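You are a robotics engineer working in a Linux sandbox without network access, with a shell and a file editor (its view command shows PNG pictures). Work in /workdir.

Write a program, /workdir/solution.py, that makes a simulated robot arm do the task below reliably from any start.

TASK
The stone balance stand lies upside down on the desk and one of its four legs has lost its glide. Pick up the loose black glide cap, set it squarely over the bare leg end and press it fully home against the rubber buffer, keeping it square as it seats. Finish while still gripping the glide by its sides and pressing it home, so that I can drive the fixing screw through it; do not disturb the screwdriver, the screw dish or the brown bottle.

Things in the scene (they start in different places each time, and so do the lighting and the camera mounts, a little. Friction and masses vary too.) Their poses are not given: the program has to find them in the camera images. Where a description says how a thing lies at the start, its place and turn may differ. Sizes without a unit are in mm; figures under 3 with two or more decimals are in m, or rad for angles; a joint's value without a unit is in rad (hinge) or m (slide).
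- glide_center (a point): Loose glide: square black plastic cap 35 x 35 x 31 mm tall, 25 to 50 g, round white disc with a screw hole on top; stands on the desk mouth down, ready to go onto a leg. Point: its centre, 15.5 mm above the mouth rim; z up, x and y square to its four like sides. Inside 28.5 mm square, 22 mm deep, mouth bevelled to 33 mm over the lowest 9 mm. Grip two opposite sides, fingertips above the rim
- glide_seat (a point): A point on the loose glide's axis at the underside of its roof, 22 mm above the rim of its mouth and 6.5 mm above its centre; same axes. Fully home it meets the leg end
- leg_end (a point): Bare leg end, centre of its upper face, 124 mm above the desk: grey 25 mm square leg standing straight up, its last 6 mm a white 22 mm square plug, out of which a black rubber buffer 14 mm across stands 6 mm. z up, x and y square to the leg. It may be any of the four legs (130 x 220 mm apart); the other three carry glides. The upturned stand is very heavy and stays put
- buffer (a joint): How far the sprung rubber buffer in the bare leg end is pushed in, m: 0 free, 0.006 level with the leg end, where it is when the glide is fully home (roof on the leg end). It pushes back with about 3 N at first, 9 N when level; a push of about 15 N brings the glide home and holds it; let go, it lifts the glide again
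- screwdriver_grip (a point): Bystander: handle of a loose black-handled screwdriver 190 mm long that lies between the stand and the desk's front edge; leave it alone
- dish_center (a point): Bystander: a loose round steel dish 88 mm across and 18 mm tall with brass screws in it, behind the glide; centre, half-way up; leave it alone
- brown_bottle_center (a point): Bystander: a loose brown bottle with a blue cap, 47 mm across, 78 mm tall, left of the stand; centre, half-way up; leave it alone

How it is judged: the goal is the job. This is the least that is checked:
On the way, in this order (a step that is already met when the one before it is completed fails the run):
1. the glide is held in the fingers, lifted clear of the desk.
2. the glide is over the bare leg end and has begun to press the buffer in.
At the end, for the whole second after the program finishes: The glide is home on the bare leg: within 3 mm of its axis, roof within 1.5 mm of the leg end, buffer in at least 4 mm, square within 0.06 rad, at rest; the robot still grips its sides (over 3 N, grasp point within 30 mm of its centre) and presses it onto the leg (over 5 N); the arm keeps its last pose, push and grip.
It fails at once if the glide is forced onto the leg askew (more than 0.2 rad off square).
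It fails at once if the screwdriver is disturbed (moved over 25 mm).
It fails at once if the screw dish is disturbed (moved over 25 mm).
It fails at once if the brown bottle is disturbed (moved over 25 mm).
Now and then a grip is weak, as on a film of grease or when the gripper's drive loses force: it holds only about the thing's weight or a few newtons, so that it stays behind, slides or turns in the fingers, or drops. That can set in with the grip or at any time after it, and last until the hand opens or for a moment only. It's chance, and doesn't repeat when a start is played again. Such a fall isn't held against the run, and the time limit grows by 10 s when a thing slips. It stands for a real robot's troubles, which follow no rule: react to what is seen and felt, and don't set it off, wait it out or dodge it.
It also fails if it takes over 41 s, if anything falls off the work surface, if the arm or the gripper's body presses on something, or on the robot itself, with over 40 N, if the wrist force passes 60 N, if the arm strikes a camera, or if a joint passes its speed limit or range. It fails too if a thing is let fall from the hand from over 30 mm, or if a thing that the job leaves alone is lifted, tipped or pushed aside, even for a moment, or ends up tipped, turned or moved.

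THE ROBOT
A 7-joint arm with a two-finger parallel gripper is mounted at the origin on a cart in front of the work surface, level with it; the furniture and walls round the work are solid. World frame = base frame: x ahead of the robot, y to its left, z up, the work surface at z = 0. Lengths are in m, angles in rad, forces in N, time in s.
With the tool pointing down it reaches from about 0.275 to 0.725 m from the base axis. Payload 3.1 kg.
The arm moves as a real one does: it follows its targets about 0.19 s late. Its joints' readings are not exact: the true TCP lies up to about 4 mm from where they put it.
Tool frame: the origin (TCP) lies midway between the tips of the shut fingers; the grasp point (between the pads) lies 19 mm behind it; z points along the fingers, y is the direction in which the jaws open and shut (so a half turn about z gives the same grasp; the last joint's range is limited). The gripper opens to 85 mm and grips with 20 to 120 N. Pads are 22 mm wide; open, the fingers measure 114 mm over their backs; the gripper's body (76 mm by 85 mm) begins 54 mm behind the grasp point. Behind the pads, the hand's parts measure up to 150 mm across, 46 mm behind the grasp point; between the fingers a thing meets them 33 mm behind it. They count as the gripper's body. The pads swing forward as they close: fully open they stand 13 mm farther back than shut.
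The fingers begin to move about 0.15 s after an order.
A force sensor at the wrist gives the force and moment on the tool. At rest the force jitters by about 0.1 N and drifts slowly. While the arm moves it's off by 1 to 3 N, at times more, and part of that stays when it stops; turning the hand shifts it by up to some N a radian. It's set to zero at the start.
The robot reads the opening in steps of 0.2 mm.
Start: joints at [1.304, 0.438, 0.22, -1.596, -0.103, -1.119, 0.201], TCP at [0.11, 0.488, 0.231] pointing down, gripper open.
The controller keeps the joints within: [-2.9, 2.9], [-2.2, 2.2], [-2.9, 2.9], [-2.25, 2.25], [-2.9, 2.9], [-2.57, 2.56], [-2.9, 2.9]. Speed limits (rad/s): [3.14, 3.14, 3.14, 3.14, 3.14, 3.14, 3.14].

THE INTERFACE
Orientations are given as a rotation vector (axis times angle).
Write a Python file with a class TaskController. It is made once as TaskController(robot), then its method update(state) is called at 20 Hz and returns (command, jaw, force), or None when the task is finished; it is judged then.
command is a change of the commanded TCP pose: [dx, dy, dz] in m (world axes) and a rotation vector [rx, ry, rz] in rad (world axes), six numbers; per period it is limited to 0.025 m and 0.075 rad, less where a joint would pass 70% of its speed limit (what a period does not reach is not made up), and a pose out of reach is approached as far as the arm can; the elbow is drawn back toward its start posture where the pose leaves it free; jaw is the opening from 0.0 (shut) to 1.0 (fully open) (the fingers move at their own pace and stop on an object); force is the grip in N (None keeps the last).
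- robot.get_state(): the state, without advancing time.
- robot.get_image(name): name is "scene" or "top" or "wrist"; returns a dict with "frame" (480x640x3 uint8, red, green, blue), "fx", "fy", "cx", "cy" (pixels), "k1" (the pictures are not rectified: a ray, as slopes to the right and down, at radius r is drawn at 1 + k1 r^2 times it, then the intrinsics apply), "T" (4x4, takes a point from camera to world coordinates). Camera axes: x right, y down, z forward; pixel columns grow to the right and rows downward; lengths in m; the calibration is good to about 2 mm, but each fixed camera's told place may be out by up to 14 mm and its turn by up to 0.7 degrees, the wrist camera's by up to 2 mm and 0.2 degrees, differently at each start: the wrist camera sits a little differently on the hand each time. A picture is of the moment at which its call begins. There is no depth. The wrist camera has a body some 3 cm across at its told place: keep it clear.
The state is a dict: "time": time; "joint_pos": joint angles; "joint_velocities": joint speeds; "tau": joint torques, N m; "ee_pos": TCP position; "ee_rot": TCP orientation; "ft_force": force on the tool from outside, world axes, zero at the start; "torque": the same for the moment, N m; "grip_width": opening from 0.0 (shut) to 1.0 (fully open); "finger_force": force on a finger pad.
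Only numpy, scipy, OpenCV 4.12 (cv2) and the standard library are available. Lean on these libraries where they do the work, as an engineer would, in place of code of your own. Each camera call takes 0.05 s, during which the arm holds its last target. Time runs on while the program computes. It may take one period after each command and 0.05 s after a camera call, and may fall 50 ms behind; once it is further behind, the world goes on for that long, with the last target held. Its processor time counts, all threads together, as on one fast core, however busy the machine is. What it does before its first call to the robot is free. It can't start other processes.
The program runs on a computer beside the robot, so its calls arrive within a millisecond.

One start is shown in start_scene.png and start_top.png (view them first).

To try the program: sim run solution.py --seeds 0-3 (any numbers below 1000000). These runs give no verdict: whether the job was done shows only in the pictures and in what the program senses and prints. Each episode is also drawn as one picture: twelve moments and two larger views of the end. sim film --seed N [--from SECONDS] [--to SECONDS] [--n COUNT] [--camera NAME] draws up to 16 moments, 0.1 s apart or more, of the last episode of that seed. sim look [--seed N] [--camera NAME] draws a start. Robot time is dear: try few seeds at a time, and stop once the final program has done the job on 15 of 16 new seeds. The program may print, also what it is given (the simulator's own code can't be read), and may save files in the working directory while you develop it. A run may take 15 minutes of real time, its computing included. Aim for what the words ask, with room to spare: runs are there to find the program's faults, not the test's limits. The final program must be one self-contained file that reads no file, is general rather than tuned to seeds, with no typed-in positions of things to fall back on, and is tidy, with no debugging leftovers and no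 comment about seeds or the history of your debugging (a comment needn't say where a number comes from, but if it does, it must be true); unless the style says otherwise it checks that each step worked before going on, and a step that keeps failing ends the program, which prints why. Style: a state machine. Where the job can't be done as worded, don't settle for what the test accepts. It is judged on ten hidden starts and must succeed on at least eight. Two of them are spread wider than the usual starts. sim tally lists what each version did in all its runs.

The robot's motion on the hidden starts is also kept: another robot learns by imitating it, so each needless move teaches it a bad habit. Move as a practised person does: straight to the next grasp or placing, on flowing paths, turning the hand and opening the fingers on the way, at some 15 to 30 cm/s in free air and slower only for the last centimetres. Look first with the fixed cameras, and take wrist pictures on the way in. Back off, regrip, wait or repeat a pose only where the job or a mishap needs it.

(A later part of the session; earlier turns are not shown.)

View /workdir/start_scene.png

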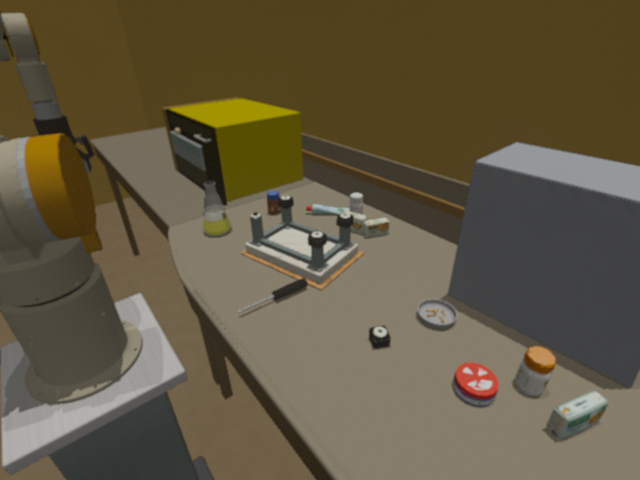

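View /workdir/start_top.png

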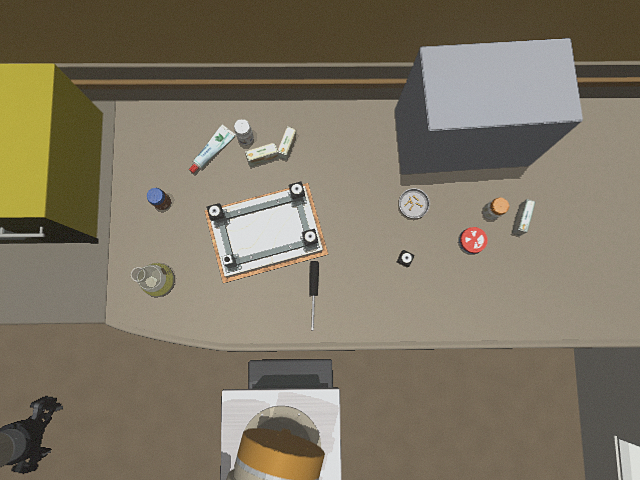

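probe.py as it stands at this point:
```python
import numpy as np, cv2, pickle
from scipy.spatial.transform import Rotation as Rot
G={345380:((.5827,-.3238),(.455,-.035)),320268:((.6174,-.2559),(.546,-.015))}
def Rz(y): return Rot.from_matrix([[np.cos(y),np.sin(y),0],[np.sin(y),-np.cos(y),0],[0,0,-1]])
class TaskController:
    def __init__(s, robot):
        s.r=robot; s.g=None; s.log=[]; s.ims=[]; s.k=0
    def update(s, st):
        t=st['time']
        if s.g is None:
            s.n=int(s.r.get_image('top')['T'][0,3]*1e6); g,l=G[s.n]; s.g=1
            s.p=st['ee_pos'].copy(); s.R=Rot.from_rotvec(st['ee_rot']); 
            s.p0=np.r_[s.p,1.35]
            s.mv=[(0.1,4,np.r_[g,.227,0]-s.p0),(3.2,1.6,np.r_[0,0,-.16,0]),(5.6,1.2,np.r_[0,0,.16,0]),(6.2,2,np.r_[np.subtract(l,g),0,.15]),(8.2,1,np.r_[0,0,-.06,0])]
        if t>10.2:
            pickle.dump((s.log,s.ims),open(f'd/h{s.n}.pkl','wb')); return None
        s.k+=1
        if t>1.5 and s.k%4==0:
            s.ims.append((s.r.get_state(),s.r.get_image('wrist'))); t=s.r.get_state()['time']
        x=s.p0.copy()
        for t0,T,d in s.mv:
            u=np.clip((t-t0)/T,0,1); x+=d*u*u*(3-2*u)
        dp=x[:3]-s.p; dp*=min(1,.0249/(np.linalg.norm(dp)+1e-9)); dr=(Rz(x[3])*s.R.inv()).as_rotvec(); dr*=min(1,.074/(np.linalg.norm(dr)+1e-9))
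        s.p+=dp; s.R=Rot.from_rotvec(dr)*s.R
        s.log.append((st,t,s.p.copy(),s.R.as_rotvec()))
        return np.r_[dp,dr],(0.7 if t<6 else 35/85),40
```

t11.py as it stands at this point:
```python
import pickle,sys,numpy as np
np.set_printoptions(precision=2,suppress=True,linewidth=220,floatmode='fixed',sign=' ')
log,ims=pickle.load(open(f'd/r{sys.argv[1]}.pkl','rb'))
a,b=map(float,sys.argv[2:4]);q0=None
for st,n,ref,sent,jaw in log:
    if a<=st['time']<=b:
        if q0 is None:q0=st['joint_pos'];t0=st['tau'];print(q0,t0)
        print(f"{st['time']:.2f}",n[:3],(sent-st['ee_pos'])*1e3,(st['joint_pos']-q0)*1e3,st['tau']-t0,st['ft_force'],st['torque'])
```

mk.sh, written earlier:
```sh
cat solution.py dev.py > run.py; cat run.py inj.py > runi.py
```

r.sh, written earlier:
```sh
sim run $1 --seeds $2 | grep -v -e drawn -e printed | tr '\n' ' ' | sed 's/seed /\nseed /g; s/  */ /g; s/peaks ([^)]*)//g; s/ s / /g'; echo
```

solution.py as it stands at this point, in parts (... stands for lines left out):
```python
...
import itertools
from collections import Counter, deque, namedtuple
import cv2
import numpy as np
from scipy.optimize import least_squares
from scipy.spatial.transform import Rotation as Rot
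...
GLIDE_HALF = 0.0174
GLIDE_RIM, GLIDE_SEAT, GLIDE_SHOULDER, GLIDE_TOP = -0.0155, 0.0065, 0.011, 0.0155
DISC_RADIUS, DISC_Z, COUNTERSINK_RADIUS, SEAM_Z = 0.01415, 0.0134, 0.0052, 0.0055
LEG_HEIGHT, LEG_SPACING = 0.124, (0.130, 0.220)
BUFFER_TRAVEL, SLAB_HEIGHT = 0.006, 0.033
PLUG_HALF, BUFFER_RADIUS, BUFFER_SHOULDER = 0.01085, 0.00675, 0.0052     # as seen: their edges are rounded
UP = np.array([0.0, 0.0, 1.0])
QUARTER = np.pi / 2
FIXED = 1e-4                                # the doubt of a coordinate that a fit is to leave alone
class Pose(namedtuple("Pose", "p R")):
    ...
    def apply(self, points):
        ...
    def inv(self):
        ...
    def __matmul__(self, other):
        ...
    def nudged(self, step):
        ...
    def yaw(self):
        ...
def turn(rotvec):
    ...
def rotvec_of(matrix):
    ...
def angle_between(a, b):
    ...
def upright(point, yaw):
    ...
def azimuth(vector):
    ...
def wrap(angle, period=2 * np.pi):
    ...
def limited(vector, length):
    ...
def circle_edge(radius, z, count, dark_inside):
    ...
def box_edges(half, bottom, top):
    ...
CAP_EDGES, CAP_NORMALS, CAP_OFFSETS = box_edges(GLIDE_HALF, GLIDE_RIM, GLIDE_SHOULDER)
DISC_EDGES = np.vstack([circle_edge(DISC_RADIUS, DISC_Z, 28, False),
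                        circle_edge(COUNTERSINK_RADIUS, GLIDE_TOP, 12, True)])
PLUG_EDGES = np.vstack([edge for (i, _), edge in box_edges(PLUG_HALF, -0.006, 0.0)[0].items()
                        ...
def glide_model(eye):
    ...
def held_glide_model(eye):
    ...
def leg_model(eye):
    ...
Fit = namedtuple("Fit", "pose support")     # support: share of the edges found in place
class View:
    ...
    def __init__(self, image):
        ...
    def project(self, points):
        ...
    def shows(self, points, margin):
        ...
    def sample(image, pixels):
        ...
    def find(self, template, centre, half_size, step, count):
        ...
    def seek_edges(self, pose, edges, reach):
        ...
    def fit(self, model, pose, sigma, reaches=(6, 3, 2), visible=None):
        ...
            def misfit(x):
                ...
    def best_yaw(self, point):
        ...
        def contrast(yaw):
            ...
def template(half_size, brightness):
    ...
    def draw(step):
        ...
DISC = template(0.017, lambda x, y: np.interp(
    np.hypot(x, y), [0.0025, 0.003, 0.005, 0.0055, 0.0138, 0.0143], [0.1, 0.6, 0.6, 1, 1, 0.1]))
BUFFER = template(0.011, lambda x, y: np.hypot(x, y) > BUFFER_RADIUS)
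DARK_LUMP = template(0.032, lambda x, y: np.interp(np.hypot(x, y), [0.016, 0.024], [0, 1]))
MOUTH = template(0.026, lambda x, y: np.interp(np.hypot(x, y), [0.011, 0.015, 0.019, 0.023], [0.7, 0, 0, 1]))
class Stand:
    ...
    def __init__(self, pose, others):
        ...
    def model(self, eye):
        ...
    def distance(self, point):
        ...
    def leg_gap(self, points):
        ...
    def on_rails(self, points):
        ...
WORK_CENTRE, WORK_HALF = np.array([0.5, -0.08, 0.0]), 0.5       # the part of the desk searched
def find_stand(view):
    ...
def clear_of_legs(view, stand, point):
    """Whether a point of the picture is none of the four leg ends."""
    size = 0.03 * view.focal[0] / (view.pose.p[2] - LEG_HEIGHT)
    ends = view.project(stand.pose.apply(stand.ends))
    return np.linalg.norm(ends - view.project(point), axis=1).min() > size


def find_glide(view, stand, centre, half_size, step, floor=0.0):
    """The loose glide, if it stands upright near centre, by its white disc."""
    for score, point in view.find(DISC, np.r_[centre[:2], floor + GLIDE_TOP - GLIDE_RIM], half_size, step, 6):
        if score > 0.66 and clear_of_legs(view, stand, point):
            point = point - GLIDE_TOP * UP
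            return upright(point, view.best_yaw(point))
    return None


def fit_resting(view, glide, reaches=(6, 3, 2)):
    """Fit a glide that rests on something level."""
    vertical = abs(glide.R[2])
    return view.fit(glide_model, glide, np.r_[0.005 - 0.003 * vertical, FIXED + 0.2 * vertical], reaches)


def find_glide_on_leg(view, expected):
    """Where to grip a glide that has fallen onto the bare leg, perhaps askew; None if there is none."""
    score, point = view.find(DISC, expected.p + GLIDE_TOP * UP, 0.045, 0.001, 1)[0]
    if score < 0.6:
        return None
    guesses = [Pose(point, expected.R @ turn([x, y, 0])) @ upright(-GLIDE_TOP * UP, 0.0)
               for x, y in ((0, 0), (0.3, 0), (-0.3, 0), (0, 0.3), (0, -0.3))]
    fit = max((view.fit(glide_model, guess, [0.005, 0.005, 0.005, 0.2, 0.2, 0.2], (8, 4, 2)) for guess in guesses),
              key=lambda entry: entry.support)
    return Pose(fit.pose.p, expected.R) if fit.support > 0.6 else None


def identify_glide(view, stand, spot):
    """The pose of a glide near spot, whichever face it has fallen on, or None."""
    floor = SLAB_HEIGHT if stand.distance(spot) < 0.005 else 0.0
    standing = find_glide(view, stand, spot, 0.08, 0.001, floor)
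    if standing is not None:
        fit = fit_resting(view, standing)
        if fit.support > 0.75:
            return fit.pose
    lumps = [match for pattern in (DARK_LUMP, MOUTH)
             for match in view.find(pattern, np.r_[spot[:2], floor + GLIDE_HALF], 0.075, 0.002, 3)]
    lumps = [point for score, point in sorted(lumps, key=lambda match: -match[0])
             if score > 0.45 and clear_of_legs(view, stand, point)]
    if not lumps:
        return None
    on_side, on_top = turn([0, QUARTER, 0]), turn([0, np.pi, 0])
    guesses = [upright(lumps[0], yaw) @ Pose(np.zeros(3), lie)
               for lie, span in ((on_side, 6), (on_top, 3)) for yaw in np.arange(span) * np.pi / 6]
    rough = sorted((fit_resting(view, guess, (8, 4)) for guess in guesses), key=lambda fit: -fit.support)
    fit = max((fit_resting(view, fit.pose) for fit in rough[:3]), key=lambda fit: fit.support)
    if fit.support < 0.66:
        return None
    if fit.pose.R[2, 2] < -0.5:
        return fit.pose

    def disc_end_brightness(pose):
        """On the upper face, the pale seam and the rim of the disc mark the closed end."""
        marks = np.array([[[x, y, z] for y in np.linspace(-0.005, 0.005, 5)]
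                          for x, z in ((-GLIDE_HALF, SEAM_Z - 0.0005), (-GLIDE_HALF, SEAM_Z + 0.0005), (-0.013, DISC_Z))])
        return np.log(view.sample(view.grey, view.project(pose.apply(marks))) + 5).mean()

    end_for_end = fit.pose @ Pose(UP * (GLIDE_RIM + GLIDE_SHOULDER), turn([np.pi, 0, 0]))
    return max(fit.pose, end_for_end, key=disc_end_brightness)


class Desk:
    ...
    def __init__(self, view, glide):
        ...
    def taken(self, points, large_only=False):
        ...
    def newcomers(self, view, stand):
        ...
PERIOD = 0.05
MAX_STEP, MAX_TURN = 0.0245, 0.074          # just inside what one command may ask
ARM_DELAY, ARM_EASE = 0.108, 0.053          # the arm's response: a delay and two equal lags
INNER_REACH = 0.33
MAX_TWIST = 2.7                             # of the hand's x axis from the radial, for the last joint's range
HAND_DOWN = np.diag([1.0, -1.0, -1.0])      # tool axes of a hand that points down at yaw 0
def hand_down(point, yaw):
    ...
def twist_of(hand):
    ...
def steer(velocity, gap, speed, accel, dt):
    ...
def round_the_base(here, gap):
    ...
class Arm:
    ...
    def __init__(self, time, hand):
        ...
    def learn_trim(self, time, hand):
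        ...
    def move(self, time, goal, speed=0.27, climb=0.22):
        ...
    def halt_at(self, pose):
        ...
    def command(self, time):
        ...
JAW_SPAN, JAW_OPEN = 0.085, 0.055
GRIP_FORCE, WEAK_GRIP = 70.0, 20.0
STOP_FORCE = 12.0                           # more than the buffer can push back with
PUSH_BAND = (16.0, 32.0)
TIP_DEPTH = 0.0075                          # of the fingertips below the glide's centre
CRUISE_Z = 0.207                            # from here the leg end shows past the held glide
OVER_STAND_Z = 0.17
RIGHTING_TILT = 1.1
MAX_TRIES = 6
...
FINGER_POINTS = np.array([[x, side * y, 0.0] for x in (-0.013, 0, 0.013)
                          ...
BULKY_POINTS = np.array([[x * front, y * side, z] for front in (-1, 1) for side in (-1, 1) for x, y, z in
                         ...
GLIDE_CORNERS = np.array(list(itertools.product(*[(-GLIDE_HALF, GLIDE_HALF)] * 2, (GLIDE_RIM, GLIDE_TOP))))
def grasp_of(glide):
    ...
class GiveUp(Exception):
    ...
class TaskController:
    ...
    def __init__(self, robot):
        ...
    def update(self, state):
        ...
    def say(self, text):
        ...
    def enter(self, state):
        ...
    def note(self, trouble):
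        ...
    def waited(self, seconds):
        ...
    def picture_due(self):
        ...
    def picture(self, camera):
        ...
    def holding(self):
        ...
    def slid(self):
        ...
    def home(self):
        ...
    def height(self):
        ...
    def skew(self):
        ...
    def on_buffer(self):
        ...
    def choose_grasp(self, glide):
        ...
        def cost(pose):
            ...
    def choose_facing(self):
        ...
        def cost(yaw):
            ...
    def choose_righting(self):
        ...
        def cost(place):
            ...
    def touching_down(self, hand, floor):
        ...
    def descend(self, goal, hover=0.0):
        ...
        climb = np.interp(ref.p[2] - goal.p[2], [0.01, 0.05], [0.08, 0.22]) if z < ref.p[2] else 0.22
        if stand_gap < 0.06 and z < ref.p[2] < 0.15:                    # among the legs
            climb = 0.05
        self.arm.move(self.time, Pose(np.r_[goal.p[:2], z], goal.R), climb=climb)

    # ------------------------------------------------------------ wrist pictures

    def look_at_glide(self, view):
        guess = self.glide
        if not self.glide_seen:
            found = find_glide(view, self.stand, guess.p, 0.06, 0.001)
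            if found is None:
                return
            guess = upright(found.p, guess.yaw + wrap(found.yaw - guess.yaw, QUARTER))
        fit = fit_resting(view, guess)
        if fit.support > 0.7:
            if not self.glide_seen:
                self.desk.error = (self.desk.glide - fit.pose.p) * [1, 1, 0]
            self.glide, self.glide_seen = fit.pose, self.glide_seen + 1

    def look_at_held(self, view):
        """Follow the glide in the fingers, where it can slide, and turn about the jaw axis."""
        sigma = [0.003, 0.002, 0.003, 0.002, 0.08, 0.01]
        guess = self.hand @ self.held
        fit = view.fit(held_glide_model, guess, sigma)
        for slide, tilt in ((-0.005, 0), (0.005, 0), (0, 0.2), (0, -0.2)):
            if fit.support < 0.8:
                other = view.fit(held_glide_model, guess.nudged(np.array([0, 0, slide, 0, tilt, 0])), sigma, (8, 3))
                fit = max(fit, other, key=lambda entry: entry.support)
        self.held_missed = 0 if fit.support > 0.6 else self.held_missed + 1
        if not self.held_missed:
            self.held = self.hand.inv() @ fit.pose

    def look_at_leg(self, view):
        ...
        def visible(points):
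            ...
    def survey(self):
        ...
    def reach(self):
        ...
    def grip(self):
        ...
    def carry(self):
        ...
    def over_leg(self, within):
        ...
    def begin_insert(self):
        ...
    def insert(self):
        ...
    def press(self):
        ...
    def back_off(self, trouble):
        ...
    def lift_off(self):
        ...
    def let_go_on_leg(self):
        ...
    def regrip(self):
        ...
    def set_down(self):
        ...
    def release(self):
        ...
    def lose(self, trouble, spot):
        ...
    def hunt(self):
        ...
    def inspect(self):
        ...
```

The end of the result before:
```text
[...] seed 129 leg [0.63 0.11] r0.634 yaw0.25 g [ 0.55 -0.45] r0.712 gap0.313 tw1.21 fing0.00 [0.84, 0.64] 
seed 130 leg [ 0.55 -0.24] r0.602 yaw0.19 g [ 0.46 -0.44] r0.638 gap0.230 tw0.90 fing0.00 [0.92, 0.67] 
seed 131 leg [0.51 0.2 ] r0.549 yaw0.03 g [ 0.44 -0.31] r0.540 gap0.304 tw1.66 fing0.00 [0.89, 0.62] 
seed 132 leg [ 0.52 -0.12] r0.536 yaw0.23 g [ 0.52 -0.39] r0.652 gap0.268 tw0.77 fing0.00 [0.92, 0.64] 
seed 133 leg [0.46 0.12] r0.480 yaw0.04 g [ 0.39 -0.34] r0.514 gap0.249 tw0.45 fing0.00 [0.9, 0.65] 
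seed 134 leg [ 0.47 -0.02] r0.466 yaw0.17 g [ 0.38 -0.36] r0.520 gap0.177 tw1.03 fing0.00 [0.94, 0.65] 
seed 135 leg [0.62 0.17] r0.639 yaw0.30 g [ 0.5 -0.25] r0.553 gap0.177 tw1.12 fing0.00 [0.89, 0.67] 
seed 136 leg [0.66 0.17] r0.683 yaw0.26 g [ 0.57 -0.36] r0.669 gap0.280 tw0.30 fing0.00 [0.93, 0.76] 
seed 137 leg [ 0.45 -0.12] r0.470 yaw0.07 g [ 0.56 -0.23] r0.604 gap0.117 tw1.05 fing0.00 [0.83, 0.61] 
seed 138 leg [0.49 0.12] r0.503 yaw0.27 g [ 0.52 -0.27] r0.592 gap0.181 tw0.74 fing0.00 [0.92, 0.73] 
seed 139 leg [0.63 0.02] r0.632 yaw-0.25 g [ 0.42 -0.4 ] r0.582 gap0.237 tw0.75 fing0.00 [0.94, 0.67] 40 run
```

```bash
cd /workdir; cat > probe.py <<'E'
import pickle
class TaskController:
    def __init__(s, robot): s.r=robot
    def update(s, st):
        im=s.r.get_image('top'); pickle.dump({'top':im},open('d/s_%06d.pkl'%int(im['T'][0,3]*1e6),'wb'))
E
sim run probe.py --seeds 105,109,114,115,119,125,127,137 >/dev/null; cat > t17.py <<'E'
from solution import *
import pickle,glob
for f in sorted(glob.glob('d/s*.pkl')):
    v=View(pickle.load(open(f,'rb'))['top']);s=find_stand(v);o=[]
    for sc,p in v.find(DISC,np.r_[WORK_CENTRE[:2],.031],.5,.0025,8):
        if sc>.6 and clear_of_legs(v,s,p):
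            p=p-GLIDE_TOP*UP;g=upright(p,v.best_yaw(p));fit=fit_resting(v,g,(2,))
            c=v.sample(v.grey,v.project(fit.pose.apply(np.array([[[x,y,.011] for x in(-.0135,.0135) for y in (-.0135,.0135)],[[.009,0,.015],[-.009,0,.015],[0,.009,.015],[0,-.009,.015]]])))).mean(1)
            o.append('%.2f/%.2f/%.2f'%(sc,fit.support,c[0]/c[1]))
    print(f,o)
E
python3 t17.py
```

```text
d/s0.pkl ['0.92/0.99/0.14', '0.66/0.37/0.67', '0.65/0.34/0.69', '0.65/0.29/0.70', '0.64/0.29/0.67']
d/s1.pkl ['0.88/0.99/0.15', '0.65/0.30/0.65', '0.64/0.27/0.71', '0.63/0.33/0.67', '0.63/0.54/0.76']
d/s10.pkl ['0.95/0.98/0.25', '0.70/0.46/0.81', '0.67/0.34/0.71', '0.66/0.38/0.68', '0.63/0.23/0.75']
d/s11.pkl ['0.91/0.99/0.13', '0.67/0.35/0.66', '0.62/0.34/0.69', '0.61/0.29/0.77', '0.61/0.55/0.65']
d/s12.pkl ['0.87/0.96/0.22', '0.78/0.50/0.74', '0.64/0.26/0.61', '0.64/0.30/0.77', '0.62/0.30/0.60']
d/s13.pkl ['0.90/0.94/0.28', '0.74/0.54/0.71', '0.67/0.39/0.70', '0.66/0.33/0.67', '0.64/0.30/0.67']
d/s14.pkl ['0.88/0.98/0.21', '0.67/0.34/0.72', '0.65/0.28/0.75', '0.64/0.30/0.69', '0.63/0.44/0.73']
d/s15.pkl ['0.87/0.93/0.39', '0.70/0.49/0.85', '0.65/0.33/0.70', '0.63/0.26/0.61', '0.62/0.32/0.70']
d/s2.pkl ['0.90/0.98/0.13', '0.63/0.28/0.70', '0.61/0.40/0.60', '0.61/0.39/0.67', '0.60/0.60/0.70']
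d/s3.pkl ['0.93/0.95/0.24', '0.78/0.55/0.62', '0.63/0.27/0.69', '0.63/0.38/0.75', '0.63/0.39/0.62']
d/s4.pkl ['0.84/1.00/0.17', '0.84/0.41/0.74', '0.61/0.39/0.64']
d/s5.pkl ['0.87/0.99/0.22', '0.67/0.54/0.79', '0.61/0.34/0.63', '0.61/0.39/0.83']
d/s6.pkl ['0.83/1.00/0.30', '0.75/0.29/0.76', '0.60/0.52/0.65']
d/s7.pkl ['0.84/0.96/0.20', '0.72/0.52/0.63', '0.64/0.28/0.71', '0.63/0.35/0.70', '0.62/0.33/0.63']
d/s8.pkl ['0.91/0.99/0.20', '0.81/0.44/0.65', '0.62/0.34/0.68', '0.60/0.37/0.64']
d/s9.pkl ['0.84/0.99/0.19', '0.61/0.43/0.64', '0.60/0.35/0.70']
d/s_307279.pkl ['0.83/0.99/0.19', '0.61/0.35/0.72', '0.60/0.60/0.64']
d/s_316282.pkl ['0.86/1.00/0.11', '0.82/0.37/0.79', '0.61/0.26/0.80', '0.61/0.35/0.69']
d/s_318666.pkl ['0.87/0.95/0.23', '0.84/0.43/0.69', '0.64/0.28/0.75', '0.63/0.28/0.68', '0.62/0.34/0.67']
d/s_318832.pkl ['0.81/0.98/0.18', '0.68/0.23/0.76']
d/s_320045.pkl ['0.86/0.43/0.70', '0.83/0.98/0.18', '0.63/0.39/0.61', '0.62/0.35/0.66', '0.61/0.26/0.75']
d/s_329995.pkl ['0.90/0.99/0.18', '0.81/0.38/0.73', '0.63/0.38/0.66', '0.62/0.26/0.79', '0.61/0.38/0.65']
d/s_336633.pkl ['0.90/0.96/0.22', '0.81/0.45/0.79', '0.66/0.34/0.65', '0.64/0.44/0.64', '0.64/0.27/0.64']
d/s_340884.pkl ['0.83/0.99/0.28', '0.82/0.38/0.74', '0.62/0.38/0.63', '0.61/0.23/0.79', '0.61/0.39/0.62']
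```

```bash
cd /workdir; python3 - <<'E'
s=open('solution.py').read()
def rep(a,b):
    global s
    assert a in s,a
    s=s.replace(a,b)
a=s.index("def find_glide(");b=s.index("def find_glide_on_leg")
s=s[:a]+'''def fit_resting(view, glide, reaches=(6, 3, 2)):
    """Fit a glide that rests on something level."""
    vertical = abs(glide.R[2])
    return view.fit(glide_model, glide, np.r_[0.005 - 0.003 * vertical, FIXED + 0.2 * vertical], reaches)


def find_glide(view, stand, centre, half_size, step, floor=0.0):
    """The loose glide, if it stands upright near centre: a white disc on a dark square body."""
    for score, point in view.find(DISC, np.r_[centre[:2], floor + GLIDE_TOP - GLIDE_RIM], half_size, step, 8):
        if score > 0.6 and clear_of_legs(view, stand, point):
            point = point - GLIDE_TOP * UP
            far = np.linalg.norm(point - view.pose.p) > 0.8
            fit = fit_resting(view, upright(point, view.best_yaw(point)), (2,) if far else (6, 3, 2))
            if fit.support > 0.74:
                return fit.pose
    return None


'''+s[b:]
rep('''        fit = fit_resting(view, standing)
        if fit.support > 0.75:
            return fit.pose
''','''        return standing
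''')
a=s.index("    def look_at_glide");b=s.index("    def look_at_held")
s=s[:a]+'''    def look_at_glide(self, view):
        if self.glide_seen:
            fit = fit_resting(view, self.glide)
            if fit.support > 0.7:
                self.glide, self.glide_seen = fit.pose, self.glide_seen + 1
                return
        found = find_glide(view, self.stand, self.glide.p, 0.06, 0.001)
        if found is not None and self.glide.R[2, 2] > 0.5:
            if self.origin is None:
                self.desk.error = (self.desk.glide - found.p) * [1, 1, 0]
            self.glide = upright(found.p, self.glide.yaw + wrap(found.yaw - self.glide.yaw, QUARTER))
            self.glide_seen = 1

'''+s[b:]
open('solution.py','w').write(s)
E
python3 - <<'E'
import sys;sys.path.insert(0,'/workdir')
from solution import *
import pickle,glob
for f in sorted(glob.glob('/workdir/d/s*.pkl')):
    v=View(pickle.load(open(f,'rb'))['top']);s=find_stand(v);print(find_glide(v,s,WORK_CENTRE,WORK_HALF,.0025).p.round(2),end='')
E
sh mk.sh; sh r.sh run.py 101,119,125,129,130,136,137,109
```

```text
[ 0.58 -0.32  0.02][ 0.51 -0.36  0.02][ 0.41 -0.29  0.02][ 0.38 -0.33  0.02][ 0.5  -0.4   0.02][ 0.47 -0.33  0.02][ 0.42 -0.28  0.02][ 0.46 -0.43  0.02][ 0.57 -0.29  0.02][ 0.61 -0.26  0.02][ 0.5  -0.32  0.02][ 0.54 -0.38  0.02][ 0.62 -0.26  0.02][ 0.53 -0.43  0.02][ 0.48 -0.33  0.02][ 0.62 -0.36  0.02][ 0.56 -0.23  0.02][ 0.51 -0.44  0.02][ 0.54 -0.39  0.02][ 0.36 -0.38  0.02][ 0.44 -0.44  0.02][ 0.48 -0.47  0.02][ 0.41 -0.32  0.02][ 0.4  -0.34  0.02]
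seed 101: ran (10.5 s) : {'wrist_N': 20.77, 'joint_speed': 0.26} 0.05 reach 4.90 grip 5.30 carry 7.55 insert 8.80 press 9.20 home: push 18.2 N, grip 72 N, 0.005 rad off square, +0.7 mm from the height seen maxF {'reach': 4, 'grip': 2, 'carry': 20, 'insert': 9, 'press': 21, 'done': 18} held [ 0.5195 -0.0974 -7.945 ] q [-0.5 0.3 -0.3 -1.9 -0.2 -1.2 -0.3] [ 1.3 1. 0.3 -1.1 0.1 -0.9 0.7] log 315730 
seed 119: ran (11.35 s) : {'wrist_N': 44.92, 'joint_speed': 0.37} 0.05 reach 5.00 grip 5.40 carry 7.65 insert 8.80 press 10.05 home: push 19.8 N, grip 72 N, 0.014 rad off square, +1.2 mm from the height seen maxF {'reach': 4, 'grip': 1, 'carry': 17, 'insert': 9, 'press': 47, 'done': 20} held [ 1.1837 0.2027 -10.0062] q [-0.8 0.2 -0.3 -2. -0.2 -1.1 -1.1] [ 1.3 1. 0.2 -1.2 0.1 -0.8 0.5] log 320045 
seed 125: ran (12.46 s, 0.06 of it while the program computed) : {'wrist_N': 29.28, 'joint_speed': 0.28} 0.05 reach 4.55 grip 4.95 carry 8.15 insert 9.50 press 11.10 home: push 25.6 N, grip 73 N, 0.009 rad off square, -0.7 mm from the height seen maxF {'reach': 3, 'grip': 1, 'carry': 17, 'insert': 10, 'press': 30, 'done': 25} held [ 1.1868 0.4756 -9.204 ] q [-0.6 0.2 -0.2 -2. -0.2 -1.1 -1.7] [ 1.3 0.9 0.3 -1.6 0.1 -0.7 0.4] log 340884 
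seed 129: ran (12.65 s) : {'wrist_N': 25.47, 'joint_speed': 0.27} 0.05 reach 5.25 grip 5.65 carry 8.90 insert 10.35 press 11.35 home: push 22.8 N, grip 73 N, 0.009 rad off square, -0.3 mm from the height seen maxF {'reach': 3, 'grip': 1, 'carry': 18, 'insert': 9, 'press': 23, 'done': 24} held [ 0.8472 -1.0155 -10.0832] q [-0.7 0.2 -0.2 -2. -0.4 -1.4 -1. ] [ 1.3 1.2 0.4 -0.8 0.1 -0.9 0.5] log 329136 
seed 130: ran (11.25 s) : {'wrist_N': 31.88, 'joint_speed': 0.28} 0.05 reach 5.05 grip 5.45 carry 7.50 insert 8.95 press 9.95 home: push 28.2 N, grip 73 N, 0.010 rad off square, -0.0 mm from the height seen maxF {'reach': 3, 'grip': 1, 'carry': 10, 'insert': 9, 'press': 32, 'done': 29} held [ 1.4139 1.4704 -9.7145] q [-0.8 0.2 -0.3 -2. -0.2 -1.2 -0.8] [ 1.3 1. 0.3 -1.1 0.1 -0.9 0.6] log 332610 
seed 136: ran (11.5 s) : {'wrist_N': 19.27, 'joint_speed': 0.28} 0.05 reach 4.85 grip 5.25 carry 8.35 insert 9.80 press 10.20 home: push 17.7 N, grip 78 N, 0.004 rad off square, -0.2 mm from the height seen maxF {'reach': 4, 'grip': 1, 'carry': 19, 'insert': 12, 'press': 20, 'done': 18} held [ 0.6651 -1.7642 -2.5266] q [-0.6 0.3 -0.3 -2. -0.3 -1.3 -0.4] [ 1.3 1.1 0.4 -1. 0.1 -0.9 0.7] log 334802 
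seed 137: ran (11.4 s) : {'wrist_N': 41.85, 'joint_speed': 0.29} 0.05 reach 4.70 grip 5.10 carry 7.50 insert 8.85 press 10.10 home: push 21.8 N, grip 72 N, 0.012 rad off square, +0.5 mm from the height seen maxF {'reach': 4, 'grip': 1, 'carry': 19, 'insert': 9, 'press': 42, 'done': 22} held [ 0.7 0.4316 -8.7898] q [-0.4 0.3 -0.2 -2. -0.2 -1.2 -0.9] [ 1.3 1. 0.2 -1.2 0.1 -0.8 0.4] log 307279 
seed 109: ran (11.7 s) : {'wrist_N': 18.36, 'joint_speed': 0.28} 0.05 reach 4.90 grip 5.30 carry 8.60 insert 10.00 press 10.40 home: push 17.8 N, grip 72 N, 0.012 rad off square, -0.1 mm from the height seen maxF {'reach': 3, 'grip': 1, 'carry': 20, 'insert': 12, 'press': 19, 'done': 19} held [ 1.541 1.6525 -10.1132] q [-0.6 0.3 -0.3 -2. -0.4 -1.5 -0.1] [ 1.3 1.1 0.5 -0.9 0.1 -0.9 0.7] log 318666 8 run
```

```bash
cd /workdir; python3 t11.py 320045 8.5 9.6 | cut -c1-200; python3 t11.py 307279 8.7 9.5 | cut -c1-200; cat > t18.py <<'E'
import pickle,sys,numpy as np,cv2
o=[]
for n in sys.argv[1:]:
    log,ims=pickle.load(open(f'd/r{n}.pkl','rb'))
    t=np.array([l[0]['time'] for l in log]);P=np.array([l[0]['ee_pos'] for l in log]);v=np.linalg.norm(np.diff(P,axis=0),axis=1)/np.diff(t)
    im=np.full((350,1500,3),255,np.uint8)
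    def pl(x,y,c): cv2.polylines(im,[np.c_[x,y].astype(np.int32)],False,c,1,cv2.LINE_AA)
    for y in (.1,.2,.3): pl([0,800],[340-y*800]*2,(210,210,210))
    pl(t[1:]*65,340-v*800,(0,0,255));pl(t*65,340-P[:,2]*800,(255,0,0))
    pl(1150-P[:,1]*600,340-P[:,2]*600,(0,0,0));pl(1150-P[:,1]*600,420-P[:,0]*600,(0,150,0))
    o.append(im)
cv2.imwrite('pics/a.png',np.vstack(o))
E
python3 t18.py 315730 340884 329136
```

View /workdir/pics/a.png

```text
[-0.27  0.65  0.06 -1.66 -0.05 -0.84  0.03] [-16.02 -46.91   0.01   8.74  -5.60   3.46   0.63]
8.50 ins [-1.85 -2.79 -9.68] [ 0.00  0.00  0.00  0.00  0.00  0.00  0.00] [ 0.00  0.00  0.00  0.00  0.00  0.00  0.00] [-0.74  1.85  3.25] [ 0.40 -0.00  0.02]
8.55 ins [-1.94 -2.40 -8.76] [-1.56  1.53  1.22 -1.78 -1.01  3.93  1.06] [-1.50  2.12  0.27 -1.14 -0.17  0.08 -0.04] [-1.30  2.40  5.23] [ 0.55  0.05  0.03]
8.60 ins [-1.98 -2.09 -7.71] [-3.22  3.32  2.71 -3.56 -2.28  7.75  2.24] [-1.77  0.70 -0.11 -1.41 -0.27 -0.08 -0.03] [-0.73  2.44  5.57] [ 0.71 -0.04  0.03]
8.65 ins [-1.98 -1.94 -6.97] [-4.70  4.49  4.34 -5.25 -3.61 10.76  3.50] [-1.53 -0.19 -0.45 -1.29 -0.34 -0.12  0.01] [-0.33  3.82  7.03] [ 0.89 -0.06  0.03]
8.70 ins [-1.99 -1.94 -6.53] [-5.93  5.16  6.08 -6.78 -5.05 12.95  4.83] [-2.36  1.30 -0.70 -1.52 -0.38 -0.01  0.01] [ 0.14  3.64  7.47] [ 0.87 -0.04  0.03]
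8.75 ins [-2.00 -1.93 -6.30] [-7.14  5.50  7.83 -8.16 -6.52 14.65  6.18] [-2.57  2.46 -0.75 -1.73 -0.36  0.06 -0.01] [-0.80  3.85  8.37] [ 0.95 -0.01  0.03]
8.80 pre [-2.02 -1.91 -5.14] [-8.22  5.19  9.48 -9.16 -8.06 15.36  7.49] [-2.96  4.55 -0.60 -2.41 -0.35  0.77 -0.02] [-2.45  5.94 14.79] [ 1.22  0.28  0.03]
8.85 pre [-2.03 -1.89 -3.23] [-9.18  4.82 11.05 -9.96 -9.60 15.67  8.79] [-3.89  4.23 -0.06 -3.09 -0.35  1.23 -0.02] [-4.00  7.46 24.69] [ 1.53  0.53  0.04]
8.90 pre [-2.03 -1.89 -2.29] [-10.16   4.42  12.64 -10.65 -11.07  15.75  10.06] [-4.43 -2.44  0.31 -3.64 -0.36  1.52  0.01] [-4.70  8.74 29.20] [ 1.74  0.64  0.04]
8.95 pre [-2.03 -1.88 -1.90] [-11.20   4.15  14.30 -11.01 -12.56  15.38  11.31] [ -4.94 -16.28   0.59  -4.17  -0.28   0.77  -0.01] [-5.81  9.93 35.18] [ 1.95  0.87  0.04]
9.00 pre [-2.03 -1.88 -1.43] [-12.32   3.93  15.97 -11.23 -13.91  14.85  12.48] [ -5.04 -30.49   0.84  -4.63  -0.30  -0.65  -0.03] [-7.79 10.42 40.24] [ 2.14  1.22  0.04]
9.05 pre [-2.04 -1.88 -1.01] [-13.48   3.68  17.64 -11.46 -15.16  14.33  13.59] [ -5.05 -38.34   1.19  -4.91  -0.32  -2.12   0.00] [-9.65 11.95 44.30] [ 2.34  1.56  0.05]
9.10 pre [-2.04 -1.88 -0.88] [-14.73   3.16  19.38 -12.11 -16.37  14.29  14.69] [ -4.84 -37.37   1.32  -4.30  -0.38  -3.43   0.01] [-9.90 11.00 40.03] [ 2.22  1.62  0.05]
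9.15 pre [-2.13 -1.80 -0.79] [-16.09   2.50  21.15 -12.96 -17.74  14.72  15.79] [ -4.20 -38.59   1.28  -3.02  -0.29  -4.07  -0.02] [-7.57  8.66 31.07] [ 1.77  1.23  0.05]
9.20 pre [-2.12 -1.81 -0.82] [-17.46   1.86  23.06 -13.75 -19.07  14.70  16.87] [ -3.28 -41.23   0.80  -2.66  -0.26  -4.58  -0.00] [-5.91  7.22 24.99] [ 1.50  0.91  0.05]
9.25 pre [-2.12 -1.81 -0.85] [-18.78   1.28  24.89 -14.48 -20.38  14.67  17.97] [ -3.09 -43.33   0.55  -2.35  -0.19  -4.93  -0.01] [-4.95  6.47 20.94] [ 1.34  0.76  0.04]
9.30 pre [-2.12 -1.82 -0.88] [-20.01   0.73  26.64 -15.18 -21.63  14.65  19.04] [ -2.79 -44.63   0.46  -2.21  -0.23  -5.20  -0.01] [-4.04  5.76 18.40] [ 1.20  0.62  0.04]
9.35 pre [-2.12 -1.82 -0.97] [-21.19   0.21  28.31 -15.88 -22.87  14.66  20.11] [ -2.75 -45.49   0.41  -2.09  -0.21  -5.38  -0.03] [-3.51  5.19 16.76] [ 1.16  0.54  0.04]
9.40 pre [-2.12 -1.82 -1.10] [-22.30  -0.29  29.91 -16.58 -24.09  14.72  21.15] [ -2.70 -45.95   0.37  -2.06  -0.18  -5.45   0.00] [-3.32  5.11 15.76] [ 1.10  0.49  0.04]
9.45 pre [-2.12 -1.83 -1.25] [-23.38  -0.77  31.48 -17.27 -25.30  14.79  22.18] [ -2.71 -46.06   0.38  -2.05  -0.21  -5.43  -0.02] [-3.04  5.08 15.17] [ 1.08  0.45  0.05]
9.50 pre [-2.12 -1.83 -1.40] [-24.40  -1.22  32.99 -17.93 -26.50  14.84  23.21] [ -2.70 -46.00   0.37  -2.17  -0.16  -5.30   0.01] [-2.92  5.22 14.94] [ 1.07  0.41  0.04]
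9.55 pre [-2.11 -1.83 -1.52] [-25.40  -1.65  34.47 -18.58 -27.70  14.89  24.20] [ -2.76 -45.76   0.33  -2.34  -0.16  -5.04   0.00] [-2.75  5.13 15.69] [ 1.08  0.38  0.04]
9.60 pre [-2.11 -1.83 -1.59] [-26.36  -2.05  35.91 -19.19 -28.88  14.93  25.20] [ -2.82 -45.37   0.37  -2.55  -0.15  -4.69   0.01] [-2.53  4.98 16.71] [ 1.09  0.34  0.04]
[-0.21  0.63  0.06 -1.73 -0.05 -0.79 -0.19] [-17.08 -41.29   1.61   7.08  -5.16   4.11   0.57]
8.70 ins [-1.08 -0.82 -6.13] [ 0.00  0.00  0.00  0.00  0.00  0.00  0.00] [ 0.00  0.00  0.00  0.00  0.00  0.00  0.00] [-2.14  1.49  7.72] [ 0.30  0.44  0.01]
8.75 ins [-1.08 -0.82 -6.07] [-0.88  0.25  1.31 -0.96 -1.18  1.15  1.03] [ 0.06  0.14 -0.09  0.03  0.01  0.02  0.04] [-2.03  1.05  8.27] [ 0.31  0.46  0.01]
8.80 ins [-1.09 -0.82 -6.05] [-1.82  0.43  2.67 -1.92 -2.39  2.23  2.08] [ 0.11  0.44 -0.09  0.02  0.03  0.07  0.03] [-2.21  1.59  8.89] [ 0.32  0.48  0.01]
8.85 pre [-1.10 -0.80 -4.98] [-2.69  0.13  3.97 -2.63 -3.58  2.62  3.12] [-0.13  2.53  0.03 -0.62  0.02  0.64  0.04] [-3.31  2.73 15.89] [ 0.62  0.67  0.01]
8.90 pre [-1.11 -0.78 -3.67] [-3.50 -0.14  5.25 -3.15 -4.83  2.68  4.18] [-0.80  2.88  0.38 -1.20  0.04  1.12  0.04] [-5.36  4.10 23.29] [ 0.88  1.01  0.01]
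8.95 pre [-1.11 -0.79 -2.26] [-4.30 -0.45  6.53 -3.68 -5.99  2.72  5.22] [-1.31 -3.01  0.68 -1.48  0.01  1.31  0.01] [-6.09  4.98 27.75] [ 1.04  1.14  0.01]
9.00 pre [-1.11 -0.78 -1.81] [-5.18 -0.67  7.85 -3.97 -7.15  2.42  6.22] [ -1.64 -14.28   0.90  -1.88   0.07   0.65   0.01] [-6.97  6.09 32.41] [ 1.22  1.33  0.01]
9.05 pre [-1.12 -0.78 -1.41] [-6.10 -0.85  9.20 -4.14 -8.21  1.98  7.16] [ -1.82 -28.64   1.17  -2.11   0.04  -0.86   0.04] [-8.43  6.45 36.28] [ 1.36  1.63  0.01]
9.10 pre [-1.12 -0.77 -1.01] [-7.08 -1.03 10.53 -4.25 -9.16  1.49  8.04] [ -1.77 -40.73   1.48  -2.27  -0.03  -2.48   0.02] [-10.15   7.37  40.18] [ 1.53  1.97  0.02]
9.15 pre [-1.29 -0.67 -0.87] [ -8.09  -1.25  11.84  -4.48 -10.31   1.62   8.96] [ -1.77 -42.66   1.74  -2.15   0.08  -3.93   0.01] [-9.94  5.96 38.15] [ 1.21  1.90  0.01]
9.20 pre [-1.38 -0.62 -0.76] [ -9.34  -1.69  13.36  -4.92 -11.27   1.68   9.79] [ -0.60 -43.38   1.64  -1.72   0.10  -4.49   0.03] [-8.60  5.52 31.32] [ 1.15  1.66  0.02]
9.25 pre [-1.38 -0.63 -0.79] [-10.43  -2.18  14.90  -5.46 -12.40   1.55  10.69] [ -0.44 -45.30   1.23  -0.92   0.21  -4.94   0.04] [-6.71  3.26 24.42] [ 0.73  1.30  0.02]
9.30 pre [-1.37 -0.64 -0.81] [-11.57  -2.70  16.40  -6.11 -13.39   1.56  11.56] [  0.19 -47.39   0.95  -0.51   0.17  -5.46   0.01] [-5.46  2.18 19.24] [ 0.55  1.06  0.01]
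9.35 pre [-1.37 -0.64 -0.93] [-12.62  -3.16  17.84  -6.67 -14.40   1.52  12.46] [  0.32 -48.77   0.86  -0.30   0.24  -5.69   0.03] [-4.57  1.89 16.45] [ 0.45  0.92  0.01]
9.40 pre [-1.37 -0.64 -1.12] [-13.61  -3.58  19.20  -7.22 -15.39   1.51  13.32] [  0.45 -49.63   0.79  -0.26   0.22  -5.87   0.03] [-4.13  1.26 14.40] [ 0.37  0.83  0.01]
9.45 pre [-1.37 -0.65 -1.34] [-14.54  -3.99  20.51  -7.77 -16.35   1.54  14.18] [  0.47 -49.98   0.76  -0.22   0.24  -5.96   0.02] [-4.05  1.43 13.71] [ 0.34  0.79  0.01]
9.50 pre [-1.36 -0.65 -1.55] [-15.43  -4.37  21.76  -8.31 -17.32   1.58  15.03] [  0.49 -49.88   0.77  -0.30   0.23  -5.83   0.04] [-3.85  1.23 13.54] [ 0.33  0.75  0.01]
```

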